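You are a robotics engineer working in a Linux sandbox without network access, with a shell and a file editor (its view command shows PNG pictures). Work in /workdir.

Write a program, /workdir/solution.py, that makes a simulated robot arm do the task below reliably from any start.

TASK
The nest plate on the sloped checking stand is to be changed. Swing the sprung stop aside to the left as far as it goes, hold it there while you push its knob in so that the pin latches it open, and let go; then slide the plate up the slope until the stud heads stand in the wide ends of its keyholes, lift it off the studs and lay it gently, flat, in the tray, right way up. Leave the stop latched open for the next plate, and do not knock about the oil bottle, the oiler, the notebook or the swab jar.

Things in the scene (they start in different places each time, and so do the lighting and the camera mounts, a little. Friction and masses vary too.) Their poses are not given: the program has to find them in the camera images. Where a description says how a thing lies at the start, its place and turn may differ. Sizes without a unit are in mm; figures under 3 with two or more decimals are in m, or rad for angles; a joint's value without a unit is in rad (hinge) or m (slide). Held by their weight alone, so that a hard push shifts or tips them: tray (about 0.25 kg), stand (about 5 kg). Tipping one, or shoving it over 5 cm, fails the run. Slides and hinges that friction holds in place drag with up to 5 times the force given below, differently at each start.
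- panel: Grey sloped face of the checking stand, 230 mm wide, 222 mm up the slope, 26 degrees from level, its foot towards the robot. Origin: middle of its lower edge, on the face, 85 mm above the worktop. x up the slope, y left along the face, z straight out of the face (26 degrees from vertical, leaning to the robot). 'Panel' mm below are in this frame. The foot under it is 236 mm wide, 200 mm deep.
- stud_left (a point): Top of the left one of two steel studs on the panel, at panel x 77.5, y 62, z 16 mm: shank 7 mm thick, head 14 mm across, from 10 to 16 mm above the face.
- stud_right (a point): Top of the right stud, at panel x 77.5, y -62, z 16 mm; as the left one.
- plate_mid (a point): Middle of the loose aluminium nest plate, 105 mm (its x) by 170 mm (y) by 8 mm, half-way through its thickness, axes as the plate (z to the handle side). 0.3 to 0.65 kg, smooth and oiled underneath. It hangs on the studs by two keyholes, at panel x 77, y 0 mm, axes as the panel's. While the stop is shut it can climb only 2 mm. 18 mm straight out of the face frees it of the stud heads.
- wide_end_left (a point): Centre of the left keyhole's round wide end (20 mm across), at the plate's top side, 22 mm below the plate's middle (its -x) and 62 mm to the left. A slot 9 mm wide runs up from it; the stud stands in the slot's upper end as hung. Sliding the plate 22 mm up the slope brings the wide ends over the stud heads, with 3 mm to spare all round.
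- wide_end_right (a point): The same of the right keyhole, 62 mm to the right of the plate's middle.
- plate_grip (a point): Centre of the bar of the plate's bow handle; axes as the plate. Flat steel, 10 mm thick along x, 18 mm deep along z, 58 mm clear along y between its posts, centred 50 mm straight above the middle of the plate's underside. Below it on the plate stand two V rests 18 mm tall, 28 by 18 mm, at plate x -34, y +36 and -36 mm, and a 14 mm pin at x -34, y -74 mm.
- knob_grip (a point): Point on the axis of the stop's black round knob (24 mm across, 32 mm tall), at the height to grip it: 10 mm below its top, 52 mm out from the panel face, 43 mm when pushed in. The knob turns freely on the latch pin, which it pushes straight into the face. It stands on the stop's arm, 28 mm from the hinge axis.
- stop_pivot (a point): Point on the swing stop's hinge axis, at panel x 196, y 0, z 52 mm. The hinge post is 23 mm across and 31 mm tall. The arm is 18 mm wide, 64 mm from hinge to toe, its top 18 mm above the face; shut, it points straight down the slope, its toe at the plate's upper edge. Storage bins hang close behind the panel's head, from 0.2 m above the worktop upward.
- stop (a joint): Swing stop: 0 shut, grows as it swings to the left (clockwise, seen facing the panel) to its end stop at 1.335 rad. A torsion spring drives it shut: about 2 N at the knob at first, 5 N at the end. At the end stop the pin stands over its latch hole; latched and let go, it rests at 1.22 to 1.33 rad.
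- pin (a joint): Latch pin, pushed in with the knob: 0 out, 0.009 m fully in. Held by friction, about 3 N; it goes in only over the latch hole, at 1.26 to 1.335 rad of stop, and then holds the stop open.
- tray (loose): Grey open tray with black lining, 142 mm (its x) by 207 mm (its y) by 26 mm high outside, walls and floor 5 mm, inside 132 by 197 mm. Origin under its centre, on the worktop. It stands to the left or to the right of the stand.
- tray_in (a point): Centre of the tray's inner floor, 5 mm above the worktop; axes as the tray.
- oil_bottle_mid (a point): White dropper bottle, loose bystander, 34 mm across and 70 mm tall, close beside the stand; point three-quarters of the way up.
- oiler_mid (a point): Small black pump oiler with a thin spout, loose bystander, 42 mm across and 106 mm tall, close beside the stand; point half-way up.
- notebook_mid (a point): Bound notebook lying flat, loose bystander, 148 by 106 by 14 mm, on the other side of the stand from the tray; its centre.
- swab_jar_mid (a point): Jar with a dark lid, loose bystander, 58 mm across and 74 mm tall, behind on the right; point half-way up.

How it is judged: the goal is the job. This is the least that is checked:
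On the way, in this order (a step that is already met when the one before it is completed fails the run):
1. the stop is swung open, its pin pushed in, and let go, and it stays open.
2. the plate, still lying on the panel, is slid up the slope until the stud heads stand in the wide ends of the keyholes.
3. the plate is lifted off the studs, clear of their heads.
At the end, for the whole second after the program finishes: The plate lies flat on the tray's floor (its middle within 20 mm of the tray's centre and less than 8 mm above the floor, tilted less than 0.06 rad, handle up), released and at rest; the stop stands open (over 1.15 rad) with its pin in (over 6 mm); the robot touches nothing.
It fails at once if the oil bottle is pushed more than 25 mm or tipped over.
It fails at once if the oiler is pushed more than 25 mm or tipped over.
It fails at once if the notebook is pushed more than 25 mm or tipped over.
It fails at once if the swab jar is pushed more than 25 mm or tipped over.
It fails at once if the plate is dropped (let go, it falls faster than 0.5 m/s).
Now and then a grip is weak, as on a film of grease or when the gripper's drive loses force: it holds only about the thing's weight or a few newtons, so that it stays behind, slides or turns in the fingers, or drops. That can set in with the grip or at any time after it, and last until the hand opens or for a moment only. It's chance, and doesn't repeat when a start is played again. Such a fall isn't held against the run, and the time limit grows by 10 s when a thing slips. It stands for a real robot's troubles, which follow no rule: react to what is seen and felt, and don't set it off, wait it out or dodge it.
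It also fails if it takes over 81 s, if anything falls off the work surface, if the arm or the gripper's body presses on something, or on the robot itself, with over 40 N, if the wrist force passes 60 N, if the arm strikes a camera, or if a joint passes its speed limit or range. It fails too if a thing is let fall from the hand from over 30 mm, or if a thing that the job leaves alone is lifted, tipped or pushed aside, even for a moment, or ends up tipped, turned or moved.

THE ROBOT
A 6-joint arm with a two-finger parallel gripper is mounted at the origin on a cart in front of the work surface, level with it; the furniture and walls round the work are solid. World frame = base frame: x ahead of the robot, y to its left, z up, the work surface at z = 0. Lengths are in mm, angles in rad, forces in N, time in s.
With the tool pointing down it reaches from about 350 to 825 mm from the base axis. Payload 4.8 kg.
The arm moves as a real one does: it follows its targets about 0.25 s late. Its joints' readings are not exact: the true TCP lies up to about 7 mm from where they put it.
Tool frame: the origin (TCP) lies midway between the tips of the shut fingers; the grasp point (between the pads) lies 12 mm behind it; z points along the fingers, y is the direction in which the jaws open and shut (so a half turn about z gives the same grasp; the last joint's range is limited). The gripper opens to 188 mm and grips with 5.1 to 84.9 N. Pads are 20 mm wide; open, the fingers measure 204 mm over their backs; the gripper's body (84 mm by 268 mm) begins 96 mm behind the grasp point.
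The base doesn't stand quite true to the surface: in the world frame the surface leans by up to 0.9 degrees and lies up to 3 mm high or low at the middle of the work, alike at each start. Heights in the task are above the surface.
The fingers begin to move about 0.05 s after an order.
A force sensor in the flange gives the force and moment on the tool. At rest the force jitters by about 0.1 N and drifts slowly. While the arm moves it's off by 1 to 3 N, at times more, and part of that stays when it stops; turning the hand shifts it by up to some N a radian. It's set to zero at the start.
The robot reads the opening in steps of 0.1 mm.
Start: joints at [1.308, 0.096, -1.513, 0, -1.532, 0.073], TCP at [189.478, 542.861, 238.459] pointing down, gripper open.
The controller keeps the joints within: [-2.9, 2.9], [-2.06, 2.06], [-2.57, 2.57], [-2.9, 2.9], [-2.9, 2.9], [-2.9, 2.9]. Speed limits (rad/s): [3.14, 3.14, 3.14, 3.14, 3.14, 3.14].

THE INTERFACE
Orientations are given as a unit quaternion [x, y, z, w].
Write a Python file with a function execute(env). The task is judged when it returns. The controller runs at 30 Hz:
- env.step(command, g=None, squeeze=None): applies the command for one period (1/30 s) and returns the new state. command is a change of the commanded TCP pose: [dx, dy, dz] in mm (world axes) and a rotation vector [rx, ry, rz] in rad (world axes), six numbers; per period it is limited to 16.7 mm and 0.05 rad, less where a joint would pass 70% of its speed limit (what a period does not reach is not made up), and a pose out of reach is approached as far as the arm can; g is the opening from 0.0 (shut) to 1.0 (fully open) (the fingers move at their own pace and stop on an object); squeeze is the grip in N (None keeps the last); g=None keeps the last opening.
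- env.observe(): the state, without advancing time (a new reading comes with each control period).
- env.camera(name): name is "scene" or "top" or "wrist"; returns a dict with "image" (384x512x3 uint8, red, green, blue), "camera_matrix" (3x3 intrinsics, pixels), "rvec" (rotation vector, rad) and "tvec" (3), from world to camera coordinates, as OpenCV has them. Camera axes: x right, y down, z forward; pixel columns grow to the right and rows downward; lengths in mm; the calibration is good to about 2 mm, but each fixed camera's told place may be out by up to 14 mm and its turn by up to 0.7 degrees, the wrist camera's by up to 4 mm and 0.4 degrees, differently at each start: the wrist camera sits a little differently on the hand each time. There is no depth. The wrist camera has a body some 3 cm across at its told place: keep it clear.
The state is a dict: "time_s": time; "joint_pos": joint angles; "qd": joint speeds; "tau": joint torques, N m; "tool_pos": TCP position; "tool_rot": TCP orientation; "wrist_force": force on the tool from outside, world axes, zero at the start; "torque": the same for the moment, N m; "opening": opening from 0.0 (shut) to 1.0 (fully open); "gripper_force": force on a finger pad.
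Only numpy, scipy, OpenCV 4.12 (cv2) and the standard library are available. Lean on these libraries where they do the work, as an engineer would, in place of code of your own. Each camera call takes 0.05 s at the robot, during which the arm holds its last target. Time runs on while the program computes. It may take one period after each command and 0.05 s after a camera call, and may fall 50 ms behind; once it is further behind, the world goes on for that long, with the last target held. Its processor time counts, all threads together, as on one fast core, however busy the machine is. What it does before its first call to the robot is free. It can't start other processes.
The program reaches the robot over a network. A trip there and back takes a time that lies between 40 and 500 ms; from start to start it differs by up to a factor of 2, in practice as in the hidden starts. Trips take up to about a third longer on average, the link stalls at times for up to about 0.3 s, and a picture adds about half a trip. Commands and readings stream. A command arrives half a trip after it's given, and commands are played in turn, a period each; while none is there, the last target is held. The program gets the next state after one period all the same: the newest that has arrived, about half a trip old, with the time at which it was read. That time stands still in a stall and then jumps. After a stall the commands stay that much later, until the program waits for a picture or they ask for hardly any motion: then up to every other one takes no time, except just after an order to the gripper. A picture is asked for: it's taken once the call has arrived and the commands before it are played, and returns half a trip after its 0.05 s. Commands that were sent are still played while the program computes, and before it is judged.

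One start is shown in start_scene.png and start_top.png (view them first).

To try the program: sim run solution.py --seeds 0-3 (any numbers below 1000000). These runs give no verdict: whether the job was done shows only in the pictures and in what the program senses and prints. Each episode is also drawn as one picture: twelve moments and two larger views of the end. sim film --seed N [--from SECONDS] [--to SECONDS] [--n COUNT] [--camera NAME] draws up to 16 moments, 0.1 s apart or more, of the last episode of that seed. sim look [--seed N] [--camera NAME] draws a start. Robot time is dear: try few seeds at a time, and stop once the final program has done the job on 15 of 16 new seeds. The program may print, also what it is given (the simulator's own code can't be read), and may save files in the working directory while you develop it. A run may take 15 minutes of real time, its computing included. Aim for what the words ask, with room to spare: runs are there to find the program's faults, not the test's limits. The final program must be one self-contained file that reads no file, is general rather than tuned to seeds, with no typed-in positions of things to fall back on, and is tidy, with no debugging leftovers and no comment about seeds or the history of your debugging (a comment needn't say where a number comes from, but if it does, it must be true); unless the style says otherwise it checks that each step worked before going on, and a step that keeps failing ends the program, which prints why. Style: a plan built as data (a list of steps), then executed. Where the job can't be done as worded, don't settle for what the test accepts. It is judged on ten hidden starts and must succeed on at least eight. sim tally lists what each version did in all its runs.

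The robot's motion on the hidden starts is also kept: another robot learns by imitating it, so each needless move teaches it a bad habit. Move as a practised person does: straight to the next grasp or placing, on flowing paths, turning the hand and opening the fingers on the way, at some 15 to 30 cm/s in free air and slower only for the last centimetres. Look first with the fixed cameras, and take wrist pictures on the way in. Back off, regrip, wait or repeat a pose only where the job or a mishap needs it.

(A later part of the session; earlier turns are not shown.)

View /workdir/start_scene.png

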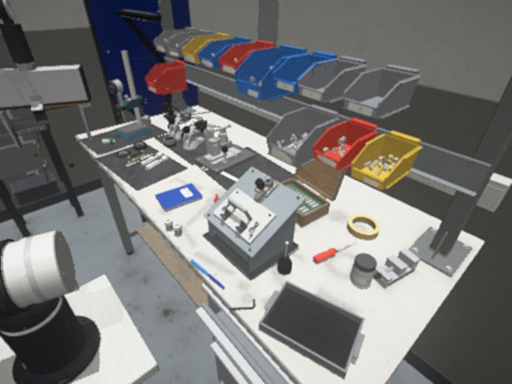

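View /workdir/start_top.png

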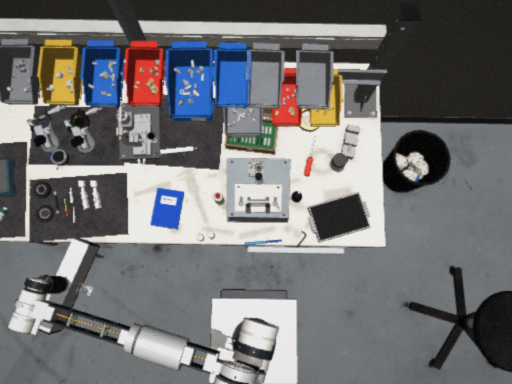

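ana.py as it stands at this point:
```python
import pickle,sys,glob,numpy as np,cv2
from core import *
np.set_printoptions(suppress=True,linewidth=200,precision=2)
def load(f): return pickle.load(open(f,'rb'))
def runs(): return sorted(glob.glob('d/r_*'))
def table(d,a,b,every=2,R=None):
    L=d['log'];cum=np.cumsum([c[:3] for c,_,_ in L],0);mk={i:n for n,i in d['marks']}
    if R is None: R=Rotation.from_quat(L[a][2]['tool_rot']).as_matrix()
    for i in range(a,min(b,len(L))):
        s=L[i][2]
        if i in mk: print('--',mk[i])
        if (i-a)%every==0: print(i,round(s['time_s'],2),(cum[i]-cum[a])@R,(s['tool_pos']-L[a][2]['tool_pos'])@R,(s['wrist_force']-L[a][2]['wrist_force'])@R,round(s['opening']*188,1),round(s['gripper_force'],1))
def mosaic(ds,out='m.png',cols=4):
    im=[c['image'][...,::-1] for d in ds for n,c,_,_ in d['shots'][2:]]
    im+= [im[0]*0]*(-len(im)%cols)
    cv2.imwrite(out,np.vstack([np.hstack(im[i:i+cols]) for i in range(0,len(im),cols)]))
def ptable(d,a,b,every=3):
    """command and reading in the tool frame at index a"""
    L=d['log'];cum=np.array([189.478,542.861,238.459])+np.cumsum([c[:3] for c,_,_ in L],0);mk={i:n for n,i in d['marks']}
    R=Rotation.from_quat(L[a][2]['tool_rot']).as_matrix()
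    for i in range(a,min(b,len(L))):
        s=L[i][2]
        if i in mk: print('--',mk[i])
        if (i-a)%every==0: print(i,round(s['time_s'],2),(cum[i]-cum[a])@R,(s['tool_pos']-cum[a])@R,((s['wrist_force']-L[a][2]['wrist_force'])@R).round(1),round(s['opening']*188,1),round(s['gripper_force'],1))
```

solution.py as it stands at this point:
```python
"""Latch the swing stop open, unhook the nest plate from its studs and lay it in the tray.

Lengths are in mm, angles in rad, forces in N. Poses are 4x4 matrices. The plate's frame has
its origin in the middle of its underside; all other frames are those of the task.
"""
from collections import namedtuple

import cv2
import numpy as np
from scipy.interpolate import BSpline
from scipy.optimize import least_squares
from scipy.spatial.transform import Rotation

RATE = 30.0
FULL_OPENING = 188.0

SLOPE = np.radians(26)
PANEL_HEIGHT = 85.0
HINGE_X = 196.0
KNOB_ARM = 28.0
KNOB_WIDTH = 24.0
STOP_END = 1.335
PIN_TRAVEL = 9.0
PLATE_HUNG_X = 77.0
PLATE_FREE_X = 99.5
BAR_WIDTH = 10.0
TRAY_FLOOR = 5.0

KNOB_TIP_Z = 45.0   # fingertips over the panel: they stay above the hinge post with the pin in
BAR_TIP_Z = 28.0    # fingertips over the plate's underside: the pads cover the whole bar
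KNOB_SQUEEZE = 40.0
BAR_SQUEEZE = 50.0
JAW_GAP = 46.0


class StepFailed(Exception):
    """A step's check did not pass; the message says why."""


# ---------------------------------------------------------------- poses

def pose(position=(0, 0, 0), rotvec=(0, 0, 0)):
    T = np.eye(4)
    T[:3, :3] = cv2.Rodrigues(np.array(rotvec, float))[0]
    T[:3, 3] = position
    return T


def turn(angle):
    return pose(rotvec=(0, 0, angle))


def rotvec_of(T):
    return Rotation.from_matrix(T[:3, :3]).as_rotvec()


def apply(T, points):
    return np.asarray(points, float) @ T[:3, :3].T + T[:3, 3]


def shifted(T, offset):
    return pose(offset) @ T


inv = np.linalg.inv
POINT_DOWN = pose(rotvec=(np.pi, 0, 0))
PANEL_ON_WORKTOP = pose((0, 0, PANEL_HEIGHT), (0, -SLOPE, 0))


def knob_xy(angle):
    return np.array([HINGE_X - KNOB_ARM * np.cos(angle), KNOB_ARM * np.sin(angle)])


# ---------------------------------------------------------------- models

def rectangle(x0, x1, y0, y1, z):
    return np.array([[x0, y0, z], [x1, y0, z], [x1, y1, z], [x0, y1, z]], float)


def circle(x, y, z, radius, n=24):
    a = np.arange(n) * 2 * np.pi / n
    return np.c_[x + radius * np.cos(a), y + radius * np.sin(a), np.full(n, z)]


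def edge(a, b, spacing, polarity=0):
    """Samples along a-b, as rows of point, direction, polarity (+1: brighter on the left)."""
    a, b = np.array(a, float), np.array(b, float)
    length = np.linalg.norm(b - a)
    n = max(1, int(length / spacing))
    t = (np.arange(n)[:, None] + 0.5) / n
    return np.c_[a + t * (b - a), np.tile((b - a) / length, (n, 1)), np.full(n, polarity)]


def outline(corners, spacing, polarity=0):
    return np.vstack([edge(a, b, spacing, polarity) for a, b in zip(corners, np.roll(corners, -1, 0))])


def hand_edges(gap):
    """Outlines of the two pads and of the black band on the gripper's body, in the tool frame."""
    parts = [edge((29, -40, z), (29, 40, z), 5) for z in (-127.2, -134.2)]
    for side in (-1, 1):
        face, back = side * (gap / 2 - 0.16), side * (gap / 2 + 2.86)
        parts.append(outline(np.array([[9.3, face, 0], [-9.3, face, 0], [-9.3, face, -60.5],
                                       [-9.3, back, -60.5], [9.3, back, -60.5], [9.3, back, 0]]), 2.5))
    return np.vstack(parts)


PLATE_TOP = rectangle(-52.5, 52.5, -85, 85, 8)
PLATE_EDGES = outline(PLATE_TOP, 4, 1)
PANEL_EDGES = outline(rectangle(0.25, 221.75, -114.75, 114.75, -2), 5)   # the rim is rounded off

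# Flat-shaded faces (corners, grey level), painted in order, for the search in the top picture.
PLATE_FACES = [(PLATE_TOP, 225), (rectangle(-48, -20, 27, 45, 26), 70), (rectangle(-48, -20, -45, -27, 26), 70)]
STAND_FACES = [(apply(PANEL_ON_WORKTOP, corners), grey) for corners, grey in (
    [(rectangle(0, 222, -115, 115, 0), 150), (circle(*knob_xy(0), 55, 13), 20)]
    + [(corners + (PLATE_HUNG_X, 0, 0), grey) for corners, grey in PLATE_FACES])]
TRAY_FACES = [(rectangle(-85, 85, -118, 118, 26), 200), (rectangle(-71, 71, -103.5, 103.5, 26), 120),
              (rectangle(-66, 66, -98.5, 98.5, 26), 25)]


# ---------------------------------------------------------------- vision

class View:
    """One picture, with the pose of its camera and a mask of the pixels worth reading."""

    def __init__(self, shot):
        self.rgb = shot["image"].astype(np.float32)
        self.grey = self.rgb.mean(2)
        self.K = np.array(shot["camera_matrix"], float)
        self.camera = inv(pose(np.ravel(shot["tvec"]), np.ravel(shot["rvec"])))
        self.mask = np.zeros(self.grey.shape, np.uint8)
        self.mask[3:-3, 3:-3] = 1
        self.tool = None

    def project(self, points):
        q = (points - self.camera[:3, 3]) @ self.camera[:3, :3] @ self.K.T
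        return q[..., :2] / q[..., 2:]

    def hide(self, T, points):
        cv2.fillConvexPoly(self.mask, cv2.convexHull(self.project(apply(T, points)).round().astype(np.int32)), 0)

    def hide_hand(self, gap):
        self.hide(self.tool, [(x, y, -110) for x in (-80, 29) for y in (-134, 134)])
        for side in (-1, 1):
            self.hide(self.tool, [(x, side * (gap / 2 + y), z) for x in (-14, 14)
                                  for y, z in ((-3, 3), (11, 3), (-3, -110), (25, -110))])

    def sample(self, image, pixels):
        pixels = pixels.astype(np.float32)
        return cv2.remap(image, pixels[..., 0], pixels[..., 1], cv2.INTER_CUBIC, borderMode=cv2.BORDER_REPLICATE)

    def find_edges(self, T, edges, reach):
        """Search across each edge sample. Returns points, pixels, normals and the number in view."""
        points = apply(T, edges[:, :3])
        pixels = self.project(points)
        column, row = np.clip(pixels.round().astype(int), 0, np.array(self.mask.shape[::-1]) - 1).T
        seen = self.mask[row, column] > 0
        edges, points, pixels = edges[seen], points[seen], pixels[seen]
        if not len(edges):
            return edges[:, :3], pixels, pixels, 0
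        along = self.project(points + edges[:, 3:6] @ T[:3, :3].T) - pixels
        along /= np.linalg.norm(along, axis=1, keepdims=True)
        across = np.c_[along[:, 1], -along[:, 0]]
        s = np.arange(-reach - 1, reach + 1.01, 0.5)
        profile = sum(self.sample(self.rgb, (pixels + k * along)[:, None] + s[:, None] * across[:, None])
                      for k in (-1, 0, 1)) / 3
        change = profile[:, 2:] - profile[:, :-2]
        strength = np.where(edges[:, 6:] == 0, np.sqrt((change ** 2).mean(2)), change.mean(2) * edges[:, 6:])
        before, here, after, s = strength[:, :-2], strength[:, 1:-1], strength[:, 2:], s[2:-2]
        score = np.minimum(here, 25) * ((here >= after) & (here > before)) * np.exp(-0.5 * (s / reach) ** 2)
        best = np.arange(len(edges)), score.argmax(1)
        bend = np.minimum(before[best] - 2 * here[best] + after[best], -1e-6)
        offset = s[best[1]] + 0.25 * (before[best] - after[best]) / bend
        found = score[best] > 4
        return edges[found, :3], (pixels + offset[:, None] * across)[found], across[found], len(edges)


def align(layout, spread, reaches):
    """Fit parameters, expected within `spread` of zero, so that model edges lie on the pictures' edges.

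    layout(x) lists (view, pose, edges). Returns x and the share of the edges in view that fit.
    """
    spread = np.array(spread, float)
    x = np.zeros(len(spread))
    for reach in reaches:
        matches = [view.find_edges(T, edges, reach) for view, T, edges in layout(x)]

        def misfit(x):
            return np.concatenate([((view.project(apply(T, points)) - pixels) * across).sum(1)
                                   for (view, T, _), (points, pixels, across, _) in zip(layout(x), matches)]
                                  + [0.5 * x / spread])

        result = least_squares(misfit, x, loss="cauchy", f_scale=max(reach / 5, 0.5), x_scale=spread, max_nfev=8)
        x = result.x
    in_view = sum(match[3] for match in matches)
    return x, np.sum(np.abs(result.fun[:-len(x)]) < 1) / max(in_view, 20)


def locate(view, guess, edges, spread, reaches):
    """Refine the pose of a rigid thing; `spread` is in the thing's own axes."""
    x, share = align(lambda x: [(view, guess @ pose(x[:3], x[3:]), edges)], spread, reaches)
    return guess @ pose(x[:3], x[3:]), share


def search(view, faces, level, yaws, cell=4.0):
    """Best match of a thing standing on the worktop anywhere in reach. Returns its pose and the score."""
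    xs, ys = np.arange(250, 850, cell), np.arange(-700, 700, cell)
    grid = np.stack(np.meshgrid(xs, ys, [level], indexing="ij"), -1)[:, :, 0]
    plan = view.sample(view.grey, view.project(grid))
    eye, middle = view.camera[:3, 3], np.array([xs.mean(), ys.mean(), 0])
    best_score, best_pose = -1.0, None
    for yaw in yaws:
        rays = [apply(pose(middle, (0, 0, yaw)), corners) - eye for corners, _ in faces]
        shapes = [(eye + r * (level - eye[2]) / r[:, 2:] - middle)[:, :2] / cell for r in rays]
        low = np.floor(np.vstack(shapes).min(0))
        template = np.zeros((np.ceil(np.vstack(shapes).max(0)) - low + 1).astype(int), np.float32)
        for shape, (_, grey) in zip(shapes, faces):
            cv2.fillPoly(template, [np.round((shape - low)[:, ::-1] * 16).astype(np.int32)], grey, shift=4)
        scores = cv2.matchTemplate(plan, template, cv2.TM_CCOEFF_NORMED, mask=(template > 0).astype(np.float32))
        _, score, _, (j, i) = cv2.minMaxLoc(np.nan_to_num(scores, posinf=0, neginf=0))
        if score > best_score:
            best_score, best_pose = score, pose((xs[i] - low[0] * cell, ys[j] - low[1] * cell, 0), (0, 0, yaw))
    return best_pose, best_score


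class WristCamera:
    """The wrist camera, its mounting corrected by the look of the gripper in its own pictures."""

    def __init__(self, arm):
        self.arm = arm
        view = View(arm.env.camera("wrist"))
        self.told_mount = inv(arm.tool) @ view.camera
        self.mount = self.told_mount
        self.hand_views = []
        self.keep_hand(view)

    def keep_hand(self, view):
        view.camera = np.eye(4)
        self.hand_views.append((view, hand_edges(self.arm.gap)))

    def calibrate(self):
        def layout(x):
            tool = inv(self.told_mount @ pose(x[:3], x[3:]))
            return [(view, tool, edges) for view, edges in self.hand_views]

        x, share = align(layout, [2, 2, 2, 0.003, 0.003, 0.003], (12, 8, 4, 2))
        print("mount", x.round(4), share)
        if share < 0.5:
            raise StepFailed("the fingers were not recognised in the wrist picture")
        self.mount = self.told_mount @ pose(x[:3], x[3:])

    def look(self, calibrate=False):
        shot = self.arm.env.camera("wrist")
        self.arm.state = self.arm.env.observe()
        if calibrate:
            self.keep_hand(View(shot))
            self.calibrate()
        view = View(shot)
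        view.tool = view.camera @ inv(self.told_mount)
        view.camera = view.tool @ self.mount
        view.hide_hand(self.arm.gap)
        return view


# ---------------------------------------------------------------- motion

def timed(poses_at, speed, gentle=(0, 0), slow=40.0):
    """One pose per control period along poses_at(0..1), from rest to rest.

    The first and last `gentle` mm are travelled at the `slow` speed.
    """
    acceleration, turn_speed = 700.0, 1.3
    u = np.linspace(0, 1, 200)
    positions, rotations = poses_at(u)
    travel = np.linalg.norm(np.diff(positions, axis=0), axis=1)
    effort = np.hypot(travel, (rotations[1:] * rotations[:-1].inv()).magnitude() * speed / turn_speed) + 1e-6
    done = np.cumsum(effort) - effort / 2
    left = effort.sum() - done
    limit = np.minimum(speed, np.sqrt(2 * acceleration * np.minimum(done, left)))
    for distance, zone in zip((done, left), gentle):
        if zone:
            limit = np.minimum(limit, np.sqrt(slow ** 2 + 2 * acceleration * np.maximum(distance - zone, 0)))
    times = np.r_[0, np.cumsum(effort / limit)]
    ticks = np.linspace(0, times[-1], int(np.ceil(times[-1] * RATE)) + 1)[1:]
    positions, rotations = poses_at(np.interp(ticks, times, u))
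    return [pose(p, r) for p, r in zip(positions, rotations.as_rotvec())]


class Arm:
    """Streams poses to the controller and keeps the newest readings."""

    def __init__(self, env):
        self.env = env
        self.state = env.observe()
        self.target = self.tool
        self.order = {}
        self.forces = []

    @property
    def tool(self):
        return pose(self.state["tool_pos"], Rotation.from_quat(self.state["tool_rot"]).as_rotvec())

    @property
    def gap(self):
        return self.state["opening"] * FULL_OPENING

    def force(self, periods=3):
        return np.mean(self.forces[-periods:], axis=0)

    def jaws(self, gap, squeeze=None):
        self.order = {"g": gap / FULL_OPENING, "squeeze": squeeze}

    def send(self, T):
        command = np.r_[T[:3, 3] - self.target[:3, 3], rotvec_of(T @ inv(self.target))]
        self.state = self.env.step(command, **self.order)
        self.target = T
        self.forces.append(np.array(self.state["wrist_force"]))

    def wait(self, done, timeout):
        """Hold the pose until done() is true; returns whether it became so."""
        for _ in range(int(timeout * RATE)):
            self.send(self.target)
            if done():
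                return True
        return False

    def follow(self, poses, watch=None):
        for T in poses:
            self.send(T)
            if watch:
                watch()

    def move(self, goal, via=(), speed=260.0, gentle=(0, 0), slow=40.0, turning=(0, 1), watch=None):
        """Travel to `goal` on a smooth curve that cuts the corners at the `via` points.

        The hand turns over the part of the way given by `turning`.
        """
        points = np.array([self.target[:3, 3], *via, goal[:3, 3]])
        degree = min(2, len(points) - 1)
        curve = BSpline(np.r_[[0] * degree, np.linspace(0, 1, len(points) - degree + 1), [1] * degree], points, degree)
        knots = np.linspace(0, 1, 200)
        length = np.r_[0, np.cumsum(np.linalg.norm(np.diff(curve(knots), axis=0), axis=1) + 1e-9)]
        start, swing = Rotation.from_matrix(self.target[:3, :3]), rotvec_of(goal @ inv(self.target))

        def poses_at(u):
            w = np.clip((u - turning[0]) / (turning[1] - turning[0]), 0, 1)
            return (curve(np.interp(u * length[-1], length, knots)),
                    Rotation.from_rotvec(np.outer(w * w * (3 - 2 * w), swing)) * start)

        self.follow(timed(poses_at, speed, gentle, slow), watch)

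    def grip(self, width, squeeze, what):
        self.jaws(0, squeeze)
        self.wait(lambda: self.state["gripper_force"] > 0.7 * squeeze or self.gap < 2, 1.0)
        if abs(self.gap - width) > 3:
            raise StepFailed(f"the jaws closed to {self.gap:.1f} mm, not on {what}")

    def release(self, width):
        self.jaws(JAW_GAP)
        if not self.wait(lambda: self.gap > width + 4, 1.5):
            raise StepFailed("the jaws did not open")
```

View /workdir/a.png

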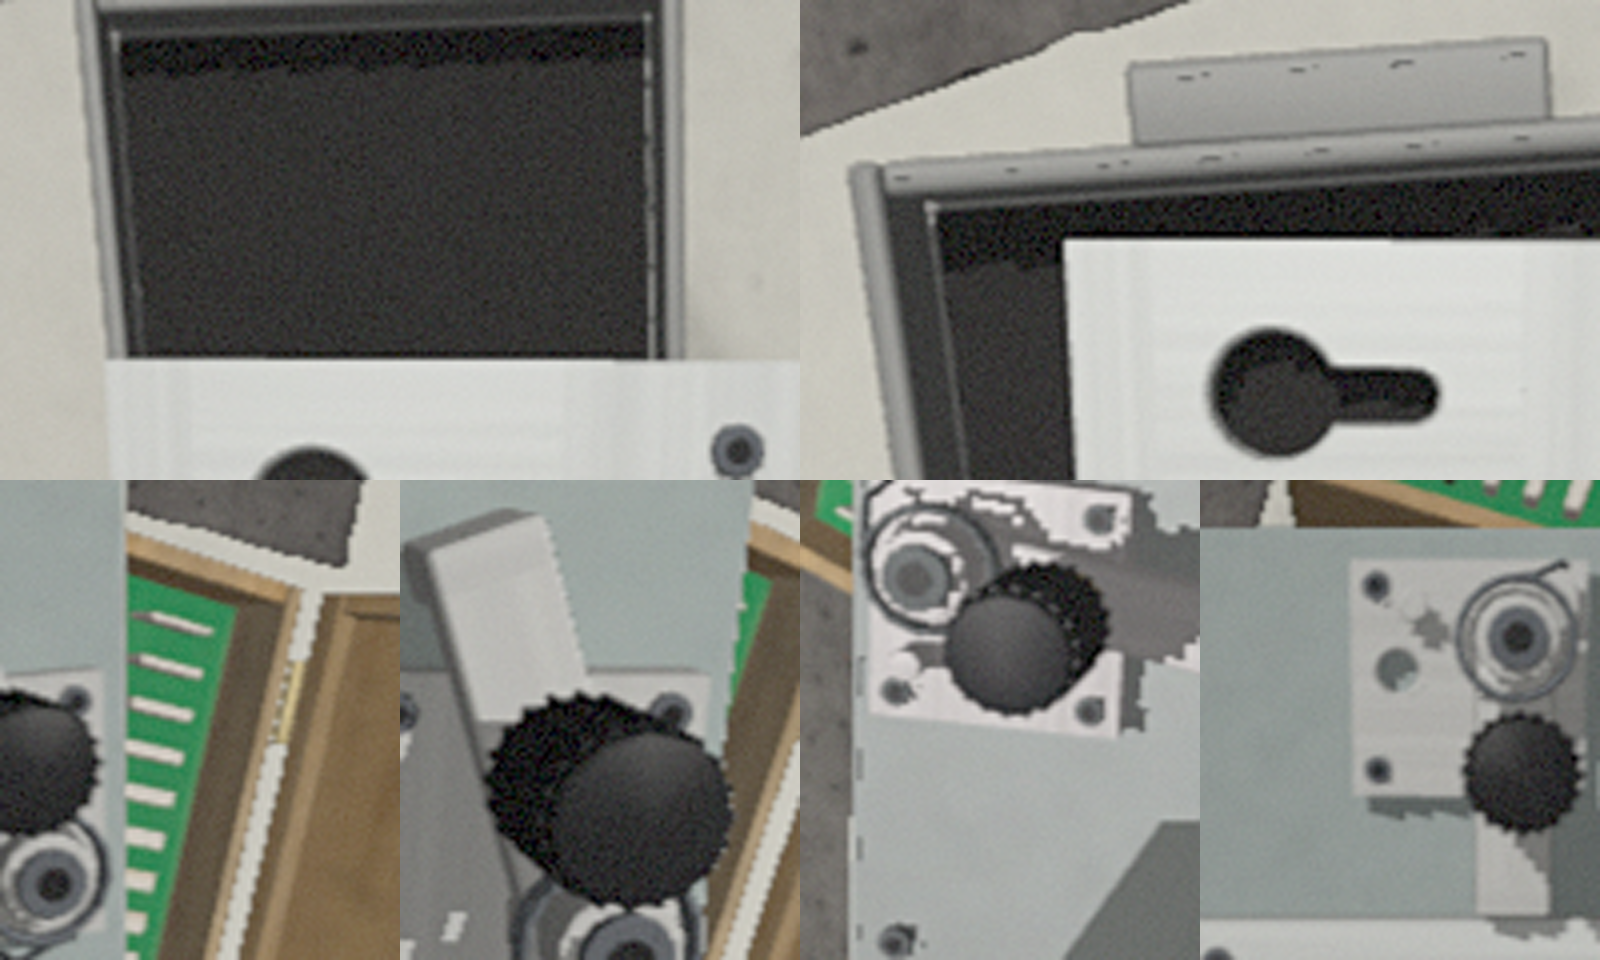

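```bash
cd /workdir; cat > solution.py <<'E'
"""Latch the swing stop open, unhook the nest plate from its studs and lay it in the tray.

Lengths are in mm, angles in rad, forces in N. Poses are 4x4 matrices. The plate's frame has
its origin in the middle of its underside; all other frames are those of the task.
The job is the list PLAN at the end of this file.
"""
from collections import Counter, namedtuple

import cv2
import numpy as np
from scipy.interpolate import BSpline
from scipy.optimize import least_squares
from scipy.spatial.transform import Rotation

RATE = 30.0
FULL_OPENING = 188.0

SLOPE = np.radians(26)
PANEL_HEIGHT = 85.0
HINGE_X = 196.0
KNOB_ARM = 28.0
KNOB_WIDTH = 24.0
STOP_END = 1.335
STOP_OPEN = 1.15
PIN_TRAVEL = 9.0
PLATE_HUNG_X = 77.0
PLATE_FREE_X = 100.0    # wide ends over the studs, plus half a millimetre for the arm's sag
BAR_WIDTH = 10.0
TRAY_FLOOR = 5.0

KNOB_TIP_Z = 45.0       # fingertips over the panel: they stay above the hinge post with the pin in
BAR_TIP_Z = 28.0        # fingertips over the plate's underside: the pads cover the whole bar
KNOB_SQUEEZE = 45.0
BAR_SQUEEZE = 55.0
JAW_GAP = 46.0
ATTEMPTS = 3


class StepFailed(Exception):
    """A step's check did not pass; the message says why."""


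# ---------------------------------------------------------------- poses

inv = np.linalg.inv


def pose(position=(0, 0, 0), rotvec=(0, 0, 0)):
    T = np.eye(4)
    T[:3, :3] = cv2.Rodrigues(np.array(rotvec, float))[0]
    T[:3, 3] = position
    return T


def turn(angle):
    return pose(rotvec=(0, 0, angle))


def nudge(x):
    return pose(x[:3], x[3:6])


def rotvec_of(T):
    return Rotation.from_matrix(T[:3, :3]).as_rotvec()


def yaw_of(T):
    return np.arctan2(T[1, 0], T[0, 0])


def apply(T, points):
    return np.asarray(points, float) @ T[:3, :3].T + T[:3, 3]


def shifted(T, offset):
    return pose(offset) @ T


def knob_xy(angle):
    return np.array([HINGE_X - KNOB_ARM * np.cos(angle), KNOB_ARM * np.sin(angle)])


POINT_DOWN = pose(rotvec=(np.pi, 0, 0))
PANEL_ON_STAND = pose((0, 0, PANEL_HEIGHT), (0, -SLOPE, 0))


# ---------------------------------------------------------------- models

def rectangle(x0, x1, y0, y1, z):
    return np.array([[x0, y0, z], [x1, y0, z], [x1, y1, z], [x0, y1, z]], float)


def circle(x, y, z, radius, n=24):
    a = np.arange(n) * 2 * np.pi / n
    return np.c_[x + radius * np.cos(a), y + radius * np.sin(a), np.full(n, z)]


def edge(a, b, spacing, polarity):
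    """Samples along a-b, as rows of point, direction and polarity (+1: brighter on the left, 0: either)."""
    a, b = np.array(a, float), np.array(b, float)
    length = np.linalg.norm(b - a)
    n = max(1, int(length / spacing))
    t = (np.arange(n)[:, None] + 0.5) / n
    return np.c_[a + t * (b - a), np.tile((b - a) / length, (n, 1)), np.full(n, polarity)]


def outline(corners, spacing, polarity):
    return np.vstack([edge(a, b, spacing, polarity) for a, b in zip(corners, np.roll(corners, -1, 0))])


def pad_edges(gap):
    """Outlines of the two dark finger pads as the wrist camera sees them, in the tool frame."""
    half, tip, root = 9.2, -2.2, -62.9
    parts = []
    for side in (-1, 1):
        face, back = side * (gap / 2 - 0.2), side * (gap / 2 + 2.9)
        corners = [(half, back, root), (half, back, tip), (half, face, tip),
                   (-half, face, tip), (-half, face, root), (-half, back, root)]
        parts += [edge(a, b, 1.4 if a[2] == b[2] else 2.5, -side) for a, b in zip(corners, corners[1:])]
    return np.vstack(parts)


def knob_edges(away):
    """Silhouette of the knob, pin out, for a camera that looks at it along the direction `away`."""
    top, bottom = (outline(circle(0, 0, z, 12.2, 48), 5, -1) for z in (59.5, 30))
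    return np.vstack([top[top[:, :2] @ away > 0], bottom[bottom[:, :2] @ away < 0]])


PLATE_TOP = rectangle(-52.5, 52.5, -85, 85, 8)
HUNG_PLATE_EDGES = outline(PLATE_TOP, 4, 1)
LOOSE_PLATE_EDGES = outline(PLATE_TOP, 4, 0)
PANEL_EDGES = outline(rectangle(0.25, 221.75, -114.75, 114.75, -2), 5, 0)   # its rim is rounded off
TRAY_EDGES = outline(rectangle(-66, 66, -98.5, 98.5, 23), 4, -1)

# Flat-shaded faces (corners, grey level), painted in order, for the coarse search.
PLATE_FACES = [(PLATE_TOP, 225), (rectangle(-48, -20, 27, 45, 26), 70), (rectangle(-48, -20, -45, -27, 26), 70)]
STAND_FACES = [(apply(PANEL_ON_STAND, corners), grey) for corners, grey in (
    [(rectangle(0, 222, -115, 115, 0), 150), (circle(*knob_xy(0), 55, 13), 20)]
    + [(corners + (PLATE_HUNG_X, 0, 0), grey) for corners, grey in PLATE_FACES])]
TRAY_FACES = [(rectangle(-85, 85, -118, 118, 26), 200), (rectangle(-71, 71, -103.5, 103.5, 26), 120),
              (rectangle(-66, 66, -98.5, 98.5, 26), 25)]


# ---------------------------------------------------------------- vision

class View:
    """One picture, with the pose of its camera and a mask of the pixels worth reading."""

    def __init__(self, shot):
        self.rgb = shot["image"].astype(np.float32)
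        self.grey = cv2.cvtColor(self.rgb, cv2.COLOR_RGB2GRAY)
        self.K = np.array(shot["camera_matrix"], float)
        self.camera = inv(pose(np.ravel(shot["tvec"]), np.ravel(shot["rvec"])))
        self.mask = np.zeros(self.grey.shape, np.uint8)
        self.mask[3:-3, 3:-3] = 1
        self.tool = None

    def project(self, points):
        q = (points - self.camera[:3, 3]) @ self.camera[:3, :3] @ self.K.T
        return q[..., :2] / q[..., 2:]

    def hide(self, T, points):
        cv2.fillConvexPoly(self.mask, cv2.convexHull(self.project(apply(T, points)).round().astype(np.int32)), 0)

    def hide_hand(self, gap):
        self.hide(self.tool, [(x, y, -110) for x in (-60, 24) for y in (-134, 134)])
        for side in (-1, 1):
            self.hide(self.tool, [(x, side * (gap / 2 + y), z) for x in (-13, 13)
                                  for y, z in ((-3, 3), (11, 3), (-3, -110), (22, -110))])

    @staticmethod
    def sample(image, pixels):
        pixels = pixels.astype(np.float32)
        return cv2.remap(image, pixels[..., 0], pixels[..., 1], cv2.INTER_CUBIC, borderMode=cv2.BORDER_REPLICATE)

    def find_edges(self, T, edges, reach):
        """Search across each edge sample. Returns points, pixels, normals and the number in view."""
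        points = apply(T, edges[:, :3])
        pixels = self.project(points)
        column, row = np.clip(pixels.round().astype(int), 0, np.array(self.mask.shape[::-1]) - 1).T
        seen = self.mask[row, column] > 0
        edges, points, pixels = edges[seen], points[seen], pixels[seen]
        if not len(edges):
            return edges[:, :3], pixels, pixels, 0
        along = self.project(points + edges[:, 3:6] @ T[:3, :3].T) - pixels
        along /= np.linalg.norm(along, axis=1, keepdims=True)
        across = np.c_[along[:, 1], -along[:, 0]]
        s = np.arange(-reach - 1, reach + 1.01, 0.5)
        profile = sum(self.sample(self.rgb, (pixels + k * along)[:, None] + s[:, None] * across[:, None])
                      for k in (-1, 0, 1)) / 3
        change = profile[:, 2:] - profile[:, :-2]
        strength = np.where(edges[:, 6:] == 0, np.sqrt((change ** 2).mean(2)), change.mean(2) * edges[:, 6:])
        before, here, after, s = strength[:, :-2], strength[:, 1:-1], strength[:, 2:], s[2:-2]
        score = np.minimum(here, 25) * ((here >= after) & (here > before)) * np.exp(-0.5 * (s / reach) ** 2)
        best = np.arange(len(edges)), score.argmax(1)
        bend = np.minimum(before[best] - 2 * here[best] + after[best], -1e-6)
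        offset = s[best[1]] + 0.25 * (before[best] - after[best]) / bend
        found = score[best] > 4
        return edges[found, :3], (pixels + offset[:, None] * across)[found], across[found], len(edges)


def align(layout, spread, reaches, start=0.0):
    """Fit parameters, expected within `spread` of zero, so that model edges lie on the pictures' edges.

    layout(x) lists (view, pose, edges); `reaches` are the shrinking search distances in pixels.
    Returns x and the share of the edges in view that fit.
    """
    spread = np.array(spread, float)
    x = np.zeros(len(spread)) + start

    def misfit(x):
        return np.concatenate([((view.project(apply(T, points)) - pixels) * across).sum(1)
                               for (view, T, _), (points, pixels, across, _) in zip(layout(x), matches)])

    for reach in reaches:
        matches = [view.find_edges(T, edges, reach) for view, T, edges in layout(x)]
        for scale in (reach, max(reach / 4, 0.5)):
            weights = 1 / np.hypot(1, misfit(x) / scale)
            x = x + spread * least_squares(lambda d: np.r_[weights * misfit(x + spread * d), x / spread + d],
                                           np.zeros(len(x)), method="lm", xtol=1e-2, ftol=1e-2).x
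    return x, np.sum(np.abs(misfit(x)) < 1) / max(sum(match[3] for match in matches), 20)


def locate(view, guess, edges, spread, reaches):
    """Refine the pose of a rigid thing; `spread` is in the thing's own axes."""
    x, share = align(lambda x: [(view, guess @ nudge(x), edges)], spread, reaches)
    return guess @ nudge(x), share


def search(view, faces, level, ground, extent, yaws, cell=4.0):
    """Template search for a thing that stands on the xy plane of `ground`, within `extent` of its origin.

    The picture is flattened at the height `level`. Returns the best pose and its score.
    """
    eye = apply(inv(ground), view.camera[:3, 3])
    shapes = []
    for yaw in yaws:
        rays = [apply(turn(yaw), corners) - eye for corners, _ in faces]
        shapes.append([(eye + r * (level - eye[2]) / r[:, 2:])[:, :2] / cell for r in rays])
    steps = np.ceil(np.array(extent) / cell)
    corners = np.vstack([np.vstack(shape) for shape in shapes])
    low, high = np.floor(corners.min(0)), np.ceil(corners.max(0))
    xs, ys = (np.arange(a, b + 1) * cell for a, b in zip(low - steps, high + steps))
    grid = np.stack(np.meshgrid(xs, ys, [level], indexing="ij"), -1)[:, :, 0]
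    picture = np.where(view.mask, view.grey, np.float32(np.median(view.grey)))
    plan = view.sample(picture, view.project(apply(ground, grid)))
    best_score, best_pose = -1.0, ground
    for yaw, shape in zip(yaws, shapes):
        template = np.zeros((high - low + 1).astype(int), np.float32)
        for polygon, (_, grey) in zip(shape, faces):
            cv2.fillPoly(template, [np.round((polygon - low)[:, ::-1] * 16).astype(np.int32)], grey, shift=4)
        scores = cv2.matchTemplate(plan, template, cv2.TM_CCOEFF_NORMED, mask=(template > 0).astype(np.float32))
        _, score, _, (j, i) = cv2.minMaxLoc(np.nan_to_num(scores, posinf=0, neginf=0))
        if score > best_score:
            best_score, best_pose = score, ground @ pose((*((i, j) - steps) * cell, 0), (0, 0, yaw))
    return best_pose, best_score


def fit_panel_and_plate(view, panel, plate, spread, plate_spread, reaches):
    """Refine the panel's pose and the pose, in the panel's frame, of the plate lying on it."""
    def poses(x):
        return panel @ nudge(x), plate @ pose((x[6], x[7], 0), (0, 0, x[8]))

    def layout(x):
        new_panel, new_plate = poses(x)
        return [(view, new_panel, PANEL_EDGES), (view, new_panel @ new_plate, HUNG_PLATE_EDGES)]

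    x, share = align(layout, [*spread, *plate_spread], reaches)
    return *poses(x), share


def measure_stop(view, panel):
    """The stop's angle and how far its pin is in, from the place of the black knob."""
    angles = np.linspace(0, STOP_END, 28)
    discs = np.array([np.vstack([circle(*knob_xy(a), 45, r) for r in (4, 8, 11)]) for a in angles])
    angle = angles[view.sample(view.grey, view.project(apply(panel, discs))).mean(1).argmin()]
    edges = knob_edges(knob_xy(angle) - apply(inv(panel), view.camera[:3, 3])[:2])
    middle = PIN_TRAVEL / 2
    x, share = align(lambda x: [(view, panel @ pose((*knob_xy(angle + x[0]), -middle - x[1])), edges)],
                     [0.2, 10], (6, 4, 2))
    if share < 0.3:
        raise StepFailed("the knob was not recognised")
    return angle + x[0], middle + x[1]


class WristCamera:
    """The wrist camera, its mounting corrected by the look of the finger pads in its own pictures."""

    def __init__(self, arm):
        self.arm = arm
        shot = arm.env.camera("wrist")
        self.told_mount = inv(arm.tool) @ View(shot).camera
        self.mount = None
        self.pad_shots = [(shot, arm.gap)]

    def calibrate(self):
        pads = [(View(shot), pad_edges(gap)) for shot, gap in self.pad_shots]
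        for view, _ in pads:
            view.camera = np.eye(4)

        def layout(x):
            tool = inv(self.told_mount @ nudge(x))
            return [(view, tool, edges) for view, edges in pads]

        best_x, best_share = None, 0.6
        for start in ((0, 0), (2.5, 0), (-2.5, 0), (0, 2.5), (0, -2.5)):
            x, share = align(layout, [2, 2, 2, 0.003, 0.003, 0.003], (10, 6, 3, 2), np.r_[start, np.zeros(4)])
            if share > best_share:
                best_x, best_share = x, share
            if share > 0.85:
                break
        if best_x is None:
            raise StepFailed("the finger pads were not recognised in the wrist picture")
        self.mount = self.told_mount @ nudge(best_x)

    def look(self):
        shot = self.arm.picture("wrist")
        if self.mount is None:
            self.pad_shots.append((shot, self.arm.gap))
            self.calibrate()
        view = View(shot)
        view.tool = view.camera @ inv(self.told_mount)
        view.camera = view.tool @ self.mount
        view.hide_hand(self.arm.gap)
        return view


# ---------------------------------------------------------------- motion

def timed(poses_at, speed, gentle=(0, 0), slow=50.0):
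    """One pose per control period along poses_at(0..1), from rest to rest.

    The first and last `gentle` mm are travelled at the `slow` speed.
    """
    acceleration, turn_speed = 600.0, 1.35
    u = np.linspace(0, 1, 300)
    positions, rotations = poses_at(u)
    travel = np.linalg.norm(np.diff(positions, axis=0), axis=1)
    effort = np.hypot(travel, (rotations[1:] * rotations[:-1].inv()).magnitude() * speed / turn_speed) + 1e-6
    done = np.cumsum(effort) - effort / 2
    left = effort.sum() - done
    limit = np.minimum(speed, np.sqrt(2 * acceleration * np.minimum(done, left)))
    for distance, zone in zip((done, left), gentle):
        if zone:
            limit = np.minimum(limit, np.sqrt(slow ** 2 + 2 * acceleration * np.maximum(distance - zone, 0)))
    times = np.r_[0, np.cumsum(effort / limit)]
    ticks = np.linspace(0, times[-1], int(np.ceil(times[-1] * RATE)) + 1)[1:]
    positions, rotations = poses_at(np.interp(ticks, times, u))
    return [pose(p, r) for p, r in zip(positions, rotations.as_rotvec())]


class Arm:
    """Streams poses to the controller and keeps the newest readings."""

    def __init__(self, env):
        self.env = env
        self.state = env.observe()
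        self.target = self.tool
        self.order = {}
        self.forces = [np.zeros(3)]

    @property
    def tool(self):
        return pose(self.state["tool_pos"], Rotation.from_quat(self.state["tool_rot"]).as_rotvec())

    @property
    def gap(self):
        return self.state["opening"] * FULL_OPENING

    def force(self, periods=3):
        return np.median(self.forces[-periods:], axis=0)

    def picture(self, name):
        shot = self.env.camera(name)
        self.state = self.env.observe()
        return shot

    def jaws(self, gap, squeeze=None):
        self.order = {"g": gap / FULL_OPENING, "squeeze": squeeze}

    def send(self, T):
        command = np.r_[T[:3, 3] - self.target[:3, 3], rotvec_of(T @ inv(self.target))]
        self.state = self.env.step(command, **self.order)
        self.target = T
        self.forces.append(np.array(self.state["wrist_force"]))

    def wait(self, seconds, until=lambda: False):
        """Hold the pose for some seconds at most; returns whether until() came true."""
        for _ in range(round(seconds * RATE)):
            if until():
                return True
            self.send(self.target)
        return until()

    def settle(self):
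        """Wait until the arm, which runs behind its commands, has come to rest."""
        self.wait(0.4)
        self.wait(0.8, lambda: np.abs(self.state["qd"]).max() < 0.012)

    def follow(self, poses, watch=lambda: None):
        for T in poses:
            self.send(T)
            watch()

    def path(self, goal, via=(), speed=270.0, gentle=(0, 0), slow=50.0, turning=(0, 1)):
        """Poses to `goal` on a smooth curve that cuts the corners at the `via` points.

        The hand turns over the part of the way given by `turning`.
        """
        points = np.array([self.target[:3, 3], *via, goal[:3, 3]])
        degree = min(2, len(points) - 1)
        curve = BSpline(np.r_[[0] * degree, np.linspace(0, 1, len(points) - degree + 1), [1] * degree], points, degree)
        t = np.linspace(0, 1, 200)
        length = np.r_[0, np.cumsum(np.linalg.norm(np.diff(curve(t), axis=0), axis=1) + 1e-9)]
        start, swing = Rotation.from_matrix(self.target[:3, :3]), rotvec_of(goal @ inv(self.target))

        def poses_at(u):
            w = np.clip((u - turning[0]) / (turning[1] - turning[0]), 0, 1)
            return (curve(np.interp(u * length[-1], length, t)),
                    Rotation.from_rotvec(np.outer(w * w * (3 - 2 * w), swing)) * start)

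        return timed(poses_at, speed, gentle, slow)

    def move(self, goal, watch=lambda: None, **shape):
        self.follow(self.path(goal, **shape), watch)

    def creep(self, direction, speed, distance, until):
        """Move on slowly for a distance at most; returns whether until() came true."""
        for _ in range(round(distance / speed * RATE)):
            if until():
                return True
            self.send(shifted(self.target, direction * speed / RATE))
        return self.wait(0.5, until)

    def grip(self, width, squeeze, what):
        self.jaws(0, squeeze)
        self.wait(1.0, lambda: self.gap < 2 or (self.gap < width + 1 and self.state["gripper_force"] > 4))
        self.wait(0.1)
        if abs(self.gap - width) > 3:
            raise StepFailed(f"the jaws closed to {self.gap:.1f} mm, not on {what}")

    def release(self, width):
        self.jaws(JAW_GAP)
        if not self.wait(1.5, lambda: self.gap > width + 4):
            raise StepFailed("the jaws did not open")


# ---------------------------------------------------------------- the job

class Job:
    """What is known of the scene, and the actions that the plan is made of."""

    def __init__(self, env):
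        self.arm = Arm(env)
        self.camera = WristCamera(self.arm)
        self.rough_stand = self.rough_tray = None
        self.panel = self.tray = None
        self.plate_on_panel = pose((PLATE_HUNG_X, 0, 0))
        self.stop_angle = self.pin_depth = 0.0
        self.side = 1               # +1 if the tray is on the left, -1 if on the right
        self.grasp = None           # the tool's pose in the plate's frame
        self.grip_point = None      # the TCP's place on the panel when the knob was gripped
        self.idle_force = None      # force reading just before a grip
        self.route = iter(())

    # -- helpers

    def tcp_on_panel(self):
        return apply(inv(self.panel), self.arm.tool[:3, 3])

    def load(self):
        """Force on the tool since the last grip began, in the panel's axes."""
        return (self.arm.force() - self.idle_force) @ self.panel[:3, :3]

    def handle_grasp(self):
        """Jaws across the bar, with the wrist camera on the side that faces the tray."""
        return pose((0, 0, BAR_TIP_Z)) @ turn(self.side * np.pi / 2) @ POINT_DOWN

    def refit_stand(self, view, plate, plate_spread):
        panel, plate, share = fit_panel_and_plate(view, self.panel, plate, [3, 3, 3, 0.004, 0.004, 0.004],
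                                                  plate_spread, (8, 5, 3, 2))
        print("refit", (inv(self.panel) @ panel)[:3, 3].round(2), plate[:3, 3].round(2), round(yaw_of(plate), 4), round(share, 2))
        if share < 0.65:
            raise StepFailed("the panel and the plate were not recognised")
        self.panel, self.plate_on_panel = panel, plate

    def check_plate_held(self):
        if self.arm.gap < BAR_WIDTH - 4:
            raise StepFailed("the plate slipped out of the fingers")

    # -- looking

    def survey(self):
        """Find the stand and the tray in the top picture."""
        arm = self.arm
        arm.send(shifted(arm.target, (0, 0, 0.3)))    # the first command makes the servos take up their slack
        view = View(arm.picture("top"))
        reach, extent = pose((520, 0, 0)), (170, 500)
        stand, stand_score = search(view, STAND_FACES, 130, reach, extent, np.radians(np.arange(-30, 31, 5)))
        tray, tray_score = search(view, TRAY_FACES, 26, reach, extent, np.radians(np.arange(-48, 49, 8)))
        if stand_score < 0.4 or tray_score < 0.6:
            raise StepFailed("the stand or the tray was not found in the top picture")
        flat = [8, 8, 0.1, 1e-3, 1e-3, 0.08]
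        edges = np.vstack([outline(apply(PANEL_ON_STAND, corners), 6, 0) for corners in
                           (rectangle(0, 222, -115, 115, -2), PLATE_TOP + (PLATE_HUNG_X, 0, 0))])
        self.rough_stand, _ = locate(view, stand, edges, flat, (2, 2))
        self.rough_tray, _ = locate(view, tray, TRAY_EDGES, flat, (3, 2))
        self.side = 1 if (inv(stand) @ tray)[1, 3] > 0 else -1
        print("survey", round(stand_score, 2), round(tray_score, 2), stand[:2, 3], round(yaw_of(stand), 2), tray[:2, 3], round(yaw_of(tray), 2))
        arm.settle()
        arm.target = arm.tool

    def sight_stand(self):
        """Come in over the panel and measure it with the wrist camera."""
        panel = self.rough_stand @ PANEL_ON_STAND
        self.arm.jaws(JAW_GAP)
        self.arm.move(panel @ pose((120, 0, 155)) @ POINT_DOWN, via=[apply(panel, (90, 40, 195))])
        view = self.camera.look()
        stand, _ = search(view, STAND_FACES, 130, self.rough_stand, (45, 45), [0], cell=2.5)
        self.panel, self.plate_on_panel, share = fit_panel_and_plate(
            view, stand @ PANEL_ON_STAND, self.plate_on_panel, [15, 15, 15, 0.015, 0.015, 0.04],
            [0.3, 0.5, 0.003], (14, 10, 6, 3, 2))
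        if share < 0.7:
            raise StepFailed("the panel was not recognised in the wrist picture")
        stand = self.panel @ inv(PANEL_ON_STAND)
        lean = pose(stand[:3, 3], np.cross((0, 0, 1), stand[:3, 2]))
        self.tray = lean @ shifted(self.rough_tray, -self.rough_stand[:3, 3])
        self.stop_angle, depth = measure_stop(view, self.panel)
        print("sight", round(share, 2), (stand - self.rough_stand)[:3, 3].round(1), stand[:3, 2].round(4), round(self.stop_angle, 3), round(depth, 1))

    def check_latch(self):
        """Turn the hand on the way to the handle, and look at the stop and the plate from there."""
        goal = self.panel @ pose((PLATE_HUNG_X + 5, 0, 70)) @ self.handle_grasp()
        here = self.tcp_on_panel()
        self.arm.move(goal, via=[apply(self.panel, (here[0], here[1], 112))], turning=(0.1, 1))
        view = self.camera.look()
        self.refit_stand(view, self.plate_on_panel, [1, 1, 0.01])
        self.stop_angle, self.pin_depth = measure_stop(view, self.panel)
        print("latch", round(self.stop_angle, 3), round(self.pin_depth, 1))
        if self.stop_angle < STOP_OPEN or self.pin_depth < 7:
            raise StepFailed(f"the stop stands at {self.stop_angle:.2f} rad, its pin {self.pin_depth:.1f} mm in")

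    # -- the stop

    def grip_knob(self):
        arm = self.arm
        self.pin_depth = np.clip(self.pin_depth, 0, PIN_TRAVEL) if self.stop_angle > STOP_OPEN else 0.0
        x, y = knob_xy(np.clip(self.stop_angle, 0, STOP_END))
        goal = self.panel @ pose((x, y, KNOB_TIP_Z - self.pin_depth)) @ POINT_DOWN
        turning_back = np.linalg.norm(rotvec_of(goal @ inv(arm.target))) > 0.3
        via = [(x, y, 125), (x, y, 85)] if turning_back else [(x - 22, y, 95)]
        arm.move(goal, via=apply(self.panel, via), gentle=(0, 15), slow=60, turning=(0, 0.65))
        arm.wait(0.3)
        self.idle_force = arm.force(6)
        arm.grip(KNOB_WIDTH, KNOB_SQUEEZE, "the knob")
        self.grip_point = self.tcp_on_panel()
        print("grip", (self.grip_point - apply(inv(self.panel), goal[:3, 3])).round(1), self.load().round(1))

    def swing_stop(self):
        """Follow the knob's arc, leading it a little because the arm gives, until the end stop is felt."""
        arm, axes = self.arm, self.panel[:3, :3]
        start, first = arm.target, np.clip(self.stop_angle, 0, STOP_END)
        tangent = np.array([np.sin(STOP_END), np.cos(STOP_END), 0])
        lead = (4 * tangent + (0, 0, 2.0)) * (1 - first / STOP_END)

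        def poses_at(u):
            arc = np.c_[knob_xy(first + u * (STOP_END - first)).T - knob_xy(first), np.zeros(len(u))]
            return (start[:3, 3] + (arc + np.outer(u, lead)) @ axes.T,
                    Rotation.from_matrix(np.tile(start[:3, :3], (len(u), 1, 1))))

        def beyond_end():
            return (self.tcp_on_panel() - self.grip_point - np.r_[knob_xy(STOP_END) - knob_xy(first), 0]) @ tangent

        def at_end_stop():
            return beyond_end() > -0.8 and -self.load() @ tangent > 7.5

        arm.follow(timed(poses_at, 40))
        arm.creep(axes @ tangent, 5, 9, lambda: at_end_stop() or beyond_end() > 5)
        print("swing", round(beyond_end(), 1), self.load().round(1))
        if not at_end_stop():
            raise StepFailed("the end stop was not felt")

    def push_pin(self):
        arm, inward = self.arm, -self.panel[:3, 2]
        way = PIN_TRAVEL - self.pin_depth

        def pushed():
            return self.grip_point[2] - self.tcp_on_panel()[2]

        def bottomed():
            return pushed() > way - 1 and self.load()[2] > 17

        height = apply(inv(self.panel), arm.target[:3, 3])[2]
        arm.move(shifted(arm.target, inward * (height - KNOB_TIP_Z + PIN_TRAVEL)), speed=25)
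        arm.creep(inward, 4, 6, lambda: bottomed() or pushed() > way + 2 or self.load()[2] > 32)
        print("push", round(pushed(), 1), self.load().round(1))
        if not bottomed():
            raise StepFailed("the pin was not felt to go home")

    def release_knob(self):
        """Take the load off the arm, so that it does not spring forward, and open the jaws."""
        self.arm.move(pose(self.arm.tool[:3, 3] + 2 * self.panel[:3, 2], rotvec_of(self.arm.target)), speed=40)
        self.arm.wait(0.2)
        self.arm.release(KNOB_WIDTH)

    # -- the plate

    def grip_handle(self):
        arm = self.arm
        self.grasp = self.handle_grasp()
        arm.move(self.panel @ self.plate_on_panel @ pose((0.5, 0, 0)) @ self.grasp,
                 gentle=(0, 15), slow=60, turning=(0, 0.6))
        arm.wait(0.3)
        self.idle_force = arm.force(6)
        arm.grip(BAR_WIDTH, BAR_SQUEEZE, "the handle")
        print("grip", (inv(self.panel @ self.plate_on_panel) @ arm.tool)[:3, 3].round(1), self.load().round(1))

    def slide_plate(self):
        """Slide the plate up the slope, and see that the stud heads stand in the wide ends."""
        arm, free = self.arm, pose((PLATE_FREE_X, 0, 0))

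        def watch():
            if np.linalg.norm(self.load()[:2]) > 22:
                raise StepFailed("the plate does not slide")

        goal = self.panel @ free @ self.grasp
        for _ in range(ATTEMPTS):
            arm.move(goal, watch, speed=40)
            arm.settle()
            view = self.camera.look()
            expected = inv(self.panel) @ view.tool @ inv(self.grasp)
            self.refit_stand(view, pose((*expected[:2, 3], 0), (0, 0, yaw_of(expected))), [3, 3, 0.02])
            self.grasp = inv(self.panel @ self.plate_on_panel) @ view.tool
            wide_ends = [(-22, 62, 0), (-22, -62, 0)]
            miss = np.linalg.norm(apply(self.plate_on_panel, wide_ends) - apply(free, wide_ends), axis=1).max()
            print("slide", round(miss, 2), self.load().round(1), self.grasp[:3, 3].round(1))
            if miss < 1.8:
                return
            goal = self.panel @ free @ inv(self.panel @ self.plate_on_panel) @ arm.target
        raise StepFailed(f"the wide ends stand {miss:.1f} mm off the studs")

    def lift_plate(self):
        """Start on the way to the tray, straight out of the face until the plate is clear of the studs."""
        arm, start = self.arm, self.tcp_on_panel()
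        here = apply(inv(self.panel), arm.target[:3, 3])
        via = apply(self.panel, here + [(0, 0, 30), (0, 0, 70), (-8, self.side * 130, 80)])
        goal = self.tray @ pose((0, -25 * self.side, 165)) @ self.grasp
        self.route = iter(arm.path(goal, via=via, gentle=(28, 0), slow=40, turning=(0.2, 1)))
        for T in self.route:
            arm.send(T)
            self.check_plate_held()
            if self.load()[2] < -18:
                raise StepFailed("the plate caught on the studs")
            if self.tcp_on_panel()[2] > start[2] + 20:
                print("lift", (self.tcp_on_panel() - start).round(1), self.load().round(1))
                return

    def carry_plate(self):
        self.arm.follow(self.route, self.check_plate_held)

    def sight_tray(self):
        """Measure the tray, and the plate in the hand, on the way in."""
        view = self.camera.look()
        self.check_plate_held()
        plate, share = locate(view, view.tool @ inv(self.grasp), LOOSE_PLATE_EDGES,
                              [0.5, 3, 8, 0.04, 0.003, 0.003], (12, 6, 3, 2))
        print("held", round(share, 2), (self.grasp @ inv(view.tool) @ plate)[:3, 3].round(1), rotvec_of(self.grasp @ inv(view.tool) @ plate).round(3))
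        if share > 0.5:
            self.grasp = inv(plate) @ view.tool
        view.hide(plate, rectangle(-55, 55, -88, 88, 8))
        tray, share = locate(view, self.tray, TRAY_EDGES, [10, 10, 2, 0.003, 0.003, 0.04], (16, 10, 5, 2))
        print("tray", round(share, 2), (inv(self.tray) @ tray)[:3, 3].round(1), rotvec_of(inv(self.tray) @ tray).round(3))
        if share < 0.6:
            raise StepFailed("the tray was not recognised in the wrist picture")
        self.tray = tray

    def lower_plate(self):
        """Come down into the tray, and feel for its floor."""
        arm, up = self.arm, self.tray[:3, 2]
        laid = self.tray @ pose((0, 0, TRAY_FLOOR)) @ self.grasp

        def height():
            return (arm.tool[:3, 3] - laid[:3, 3]) @ up

        def support():
            return (arm.force() - arm.force(30)) @ up

        def watch():
            self.check_plate_held()
            if support() > 9:
                raise StepFailed(f"the plate met something {height():.0f} mm above the tray's floor")

        arm.move(shifted(laid, 4 * up), watch, via=[laid[:3, 3] + 140 * up, laid[:3, 3] + 70 * up],
                 gentle=(0, 20), turning=(0, 0.6))
        touched = arm.creep(-up, 6, 12, lambda: height() < 8 and support() > 3)
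        print("lower", round(height(), 1), round(support(), 1))
        self.check_plate_held()
        if not touched:
            raise StepFailed("the tray's floor was not felt")
        arm.move(shifted(arm.target, (arm.tool[:3, 3] - arm.target[:3, 3]) @ up * up), speed=30)

    def release_plate(self):
        """Let go, rise, and see that the plate lies flat in the tray."""
        arm = self.arm
        arm.release(BAR_WIDTH)
        arm.move(shifted(arm.target, (0, 0, 80)), gentle=(10, 0), slow=80)
        arm.settle()
        view = self.camera.look()
        laid = self.tray @ pose((0, 0, TRAY_FLOOR))
        plate, share = locate(view, laid, HUNG_PLATE_EDGES, [6, 6, 4, 0.04, 0.04, 0.05], (14, 8, 4, 2))
        error = inv(laid) @ plate
        offset, tilt = np.linalg.norm(error[:2, 3]), np.linalg.norm(error[:2, 2])
        print(f"plate: {offset:.1f} mm from the tray's centre, {error[2, 3]:.1f} mm above its floor, "
              f"tilted {tilt:.3f} rad", round(share, 2))
        if share < 0.6 or offset > 17 or error[2, 3] > 6 or tilt > 0.045:
            raise StepFailed("the plate does not lie flat in the tray")


# A step's action does the work and checks it. If the check fails, the plan goes on at `retry`.
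Step = namedtuple("Step", "name action retry")

PLAN = [
    Step("survey", Job.survey, None),
    Step("sight stand", Job.sight_stand, None),
    Step("grip knob", Job.grip_knob, None),
    Step("swing stop", Job.swing_stop, None),
    Step("push pin", Job.push_pin, None),
    Step("release knob", Job.release_knob, None),
    Step("check latch", Job.check_latch, None),
    Step("grip handle", Job.grip_handle, None),
    Step("slide plate", Job.slide_plate, None),
    Step("lift plate", Job.lift_plate, None),
    Step("carry plate", Job.carry_plate, None),
    Step("sight tray", Job.sight_tray, None),
    Step("lower plate", Job.lower_plate, None),
    Step("release plate", Job.release_plate, None),
]


def execute(env):
    job = Job(env)
    for step in PLAN:
        getattr(env, "mark", lambda n: 0)(step.name)
        try:
            step.action(job)
        except StepFailed as why:
            print(f"{step.name} failed: {why}")
            return
E
mkdir -p old; mv d/r_* old/; sed -i 's/from core import/from solution import/' ana.py; cat solution.py wrap.py > dev.py; sim run dev.py --seeds 3-4
```

```text
seed 3: ran (24.4 s, 0.35 s of it while the program computed)
  peaks (forces smoothed over 0.04 s; joint_speed as a share of its limit): {'wrist_N': 23.54, 'joint_speed': 0.39}
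  printed:
    survey 0.78 0.94 [440.   0.] 0.09 [ 528. -364.] -0.14
    sight 0.96 [-2.  18.3  2.5] [ 0.0124 -0.0041  0.9999] -0.02 3.8
    grip [ 0.6 -1.1  0.9] [-2.  -2.4  1.3]
    swing -0.5 [-7.2 -4.4  3.2]
    push 10.3 [-11.5  -3.   17.3]
    refit [ 2.89  1.33 -1.7 ] [77.48  0.31  0.  ] -0.001 0.95
    latch 1.204 9.9
    grip [ 0.9 -0.4 28.6] [-2.2 -0.6  3.3]
    refit [-0.54 -0.56  0.33] [98.38 -0.79  0.  ] -0.0038 0.93
    slide 1.98 [-7.3 -0.1 21.1] [ 0.   0.3 28.2]
    refit [0.2  0.   0.05] [99.76 -0.68  0.  ] -0.0013 0.94
    slide 0.72 [-7.9  0.  21.8] [ 0.1  0.3 28.1]
    lift [ 1.9  0.7 21.1] [-1.1 -0.7 -3.8]
    held 0.98 [ 0.1 -0.3 -1.3] [-0.016 -0.    -0.001]
    tray 0.97 [-1.2 -1.1 -0.1] [ 0.    -0.     0.003]
    lower -1.6 3.7
    plate: 1.5 mm from the tray's centre, -0.2 mm above its floor, tilted 0.003 rad 1.0
    d/r_1799214399615.pkl
seed 4: ran (25.71 s, 0.18 s of it while the program computed)
  peaks (forces smoothed over 0.04 s; joint_speed as a share of its limit): {'wrist_N': 28.28, 'joint_speed': 0.4}
  printed:
    survey 0.7 0.91 [452. 104.] 0.09 [ 524. -392.] 0.28
    sight 0.98 [9.6 1.6 1.8] [ 1.160e-02 -8.000e-04  9.999e-01] -0.014 2.3
    grip [ 0.7 -1.7  0.9] [-1.2 -0.8  3.4]
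    swing 1.0 [-7.5 -1.2  1.2]
    push 9.5 [-12.6  -3.   18.3]
    refit [ 0.68 -0.46 -0.19] [77.3   0.23  0.  ] -0.0007 0.97
    latch 1.223 10.9
    grip [ 1.  -0.2 28.6] [-1.1  0.3  3.1]
    refit [-0.27 -0.64  0.71] [99.73  0.28  0.  ] 0.0005 0.96
    slide 0.4 [-2.  -0.4 -3.4] [ 1.   0.2 27.7]
    lift [ 0.2 -1.  20.5] [-2.6 -0.1 -3. ]
    held 0.92 [ 0.9  0.4 -5.3] [ 0.012 -0.     0.001]
    tray 0.72 [10.1 -0.7  2. ] [-0.    -0.     0.023]
    lower -4.2 3.1
    plate: 1.7 mm from the tray's centre, -3.6 mm above its floor, tilted 0.003 rad 1.0
    d/r_1799214409111.pkl
seed 3 drawn, picture: /workdir/pics/film_13_3.png
seed 4 drawn, picture: /workdir/pics/film_13_4.png
2 run
```

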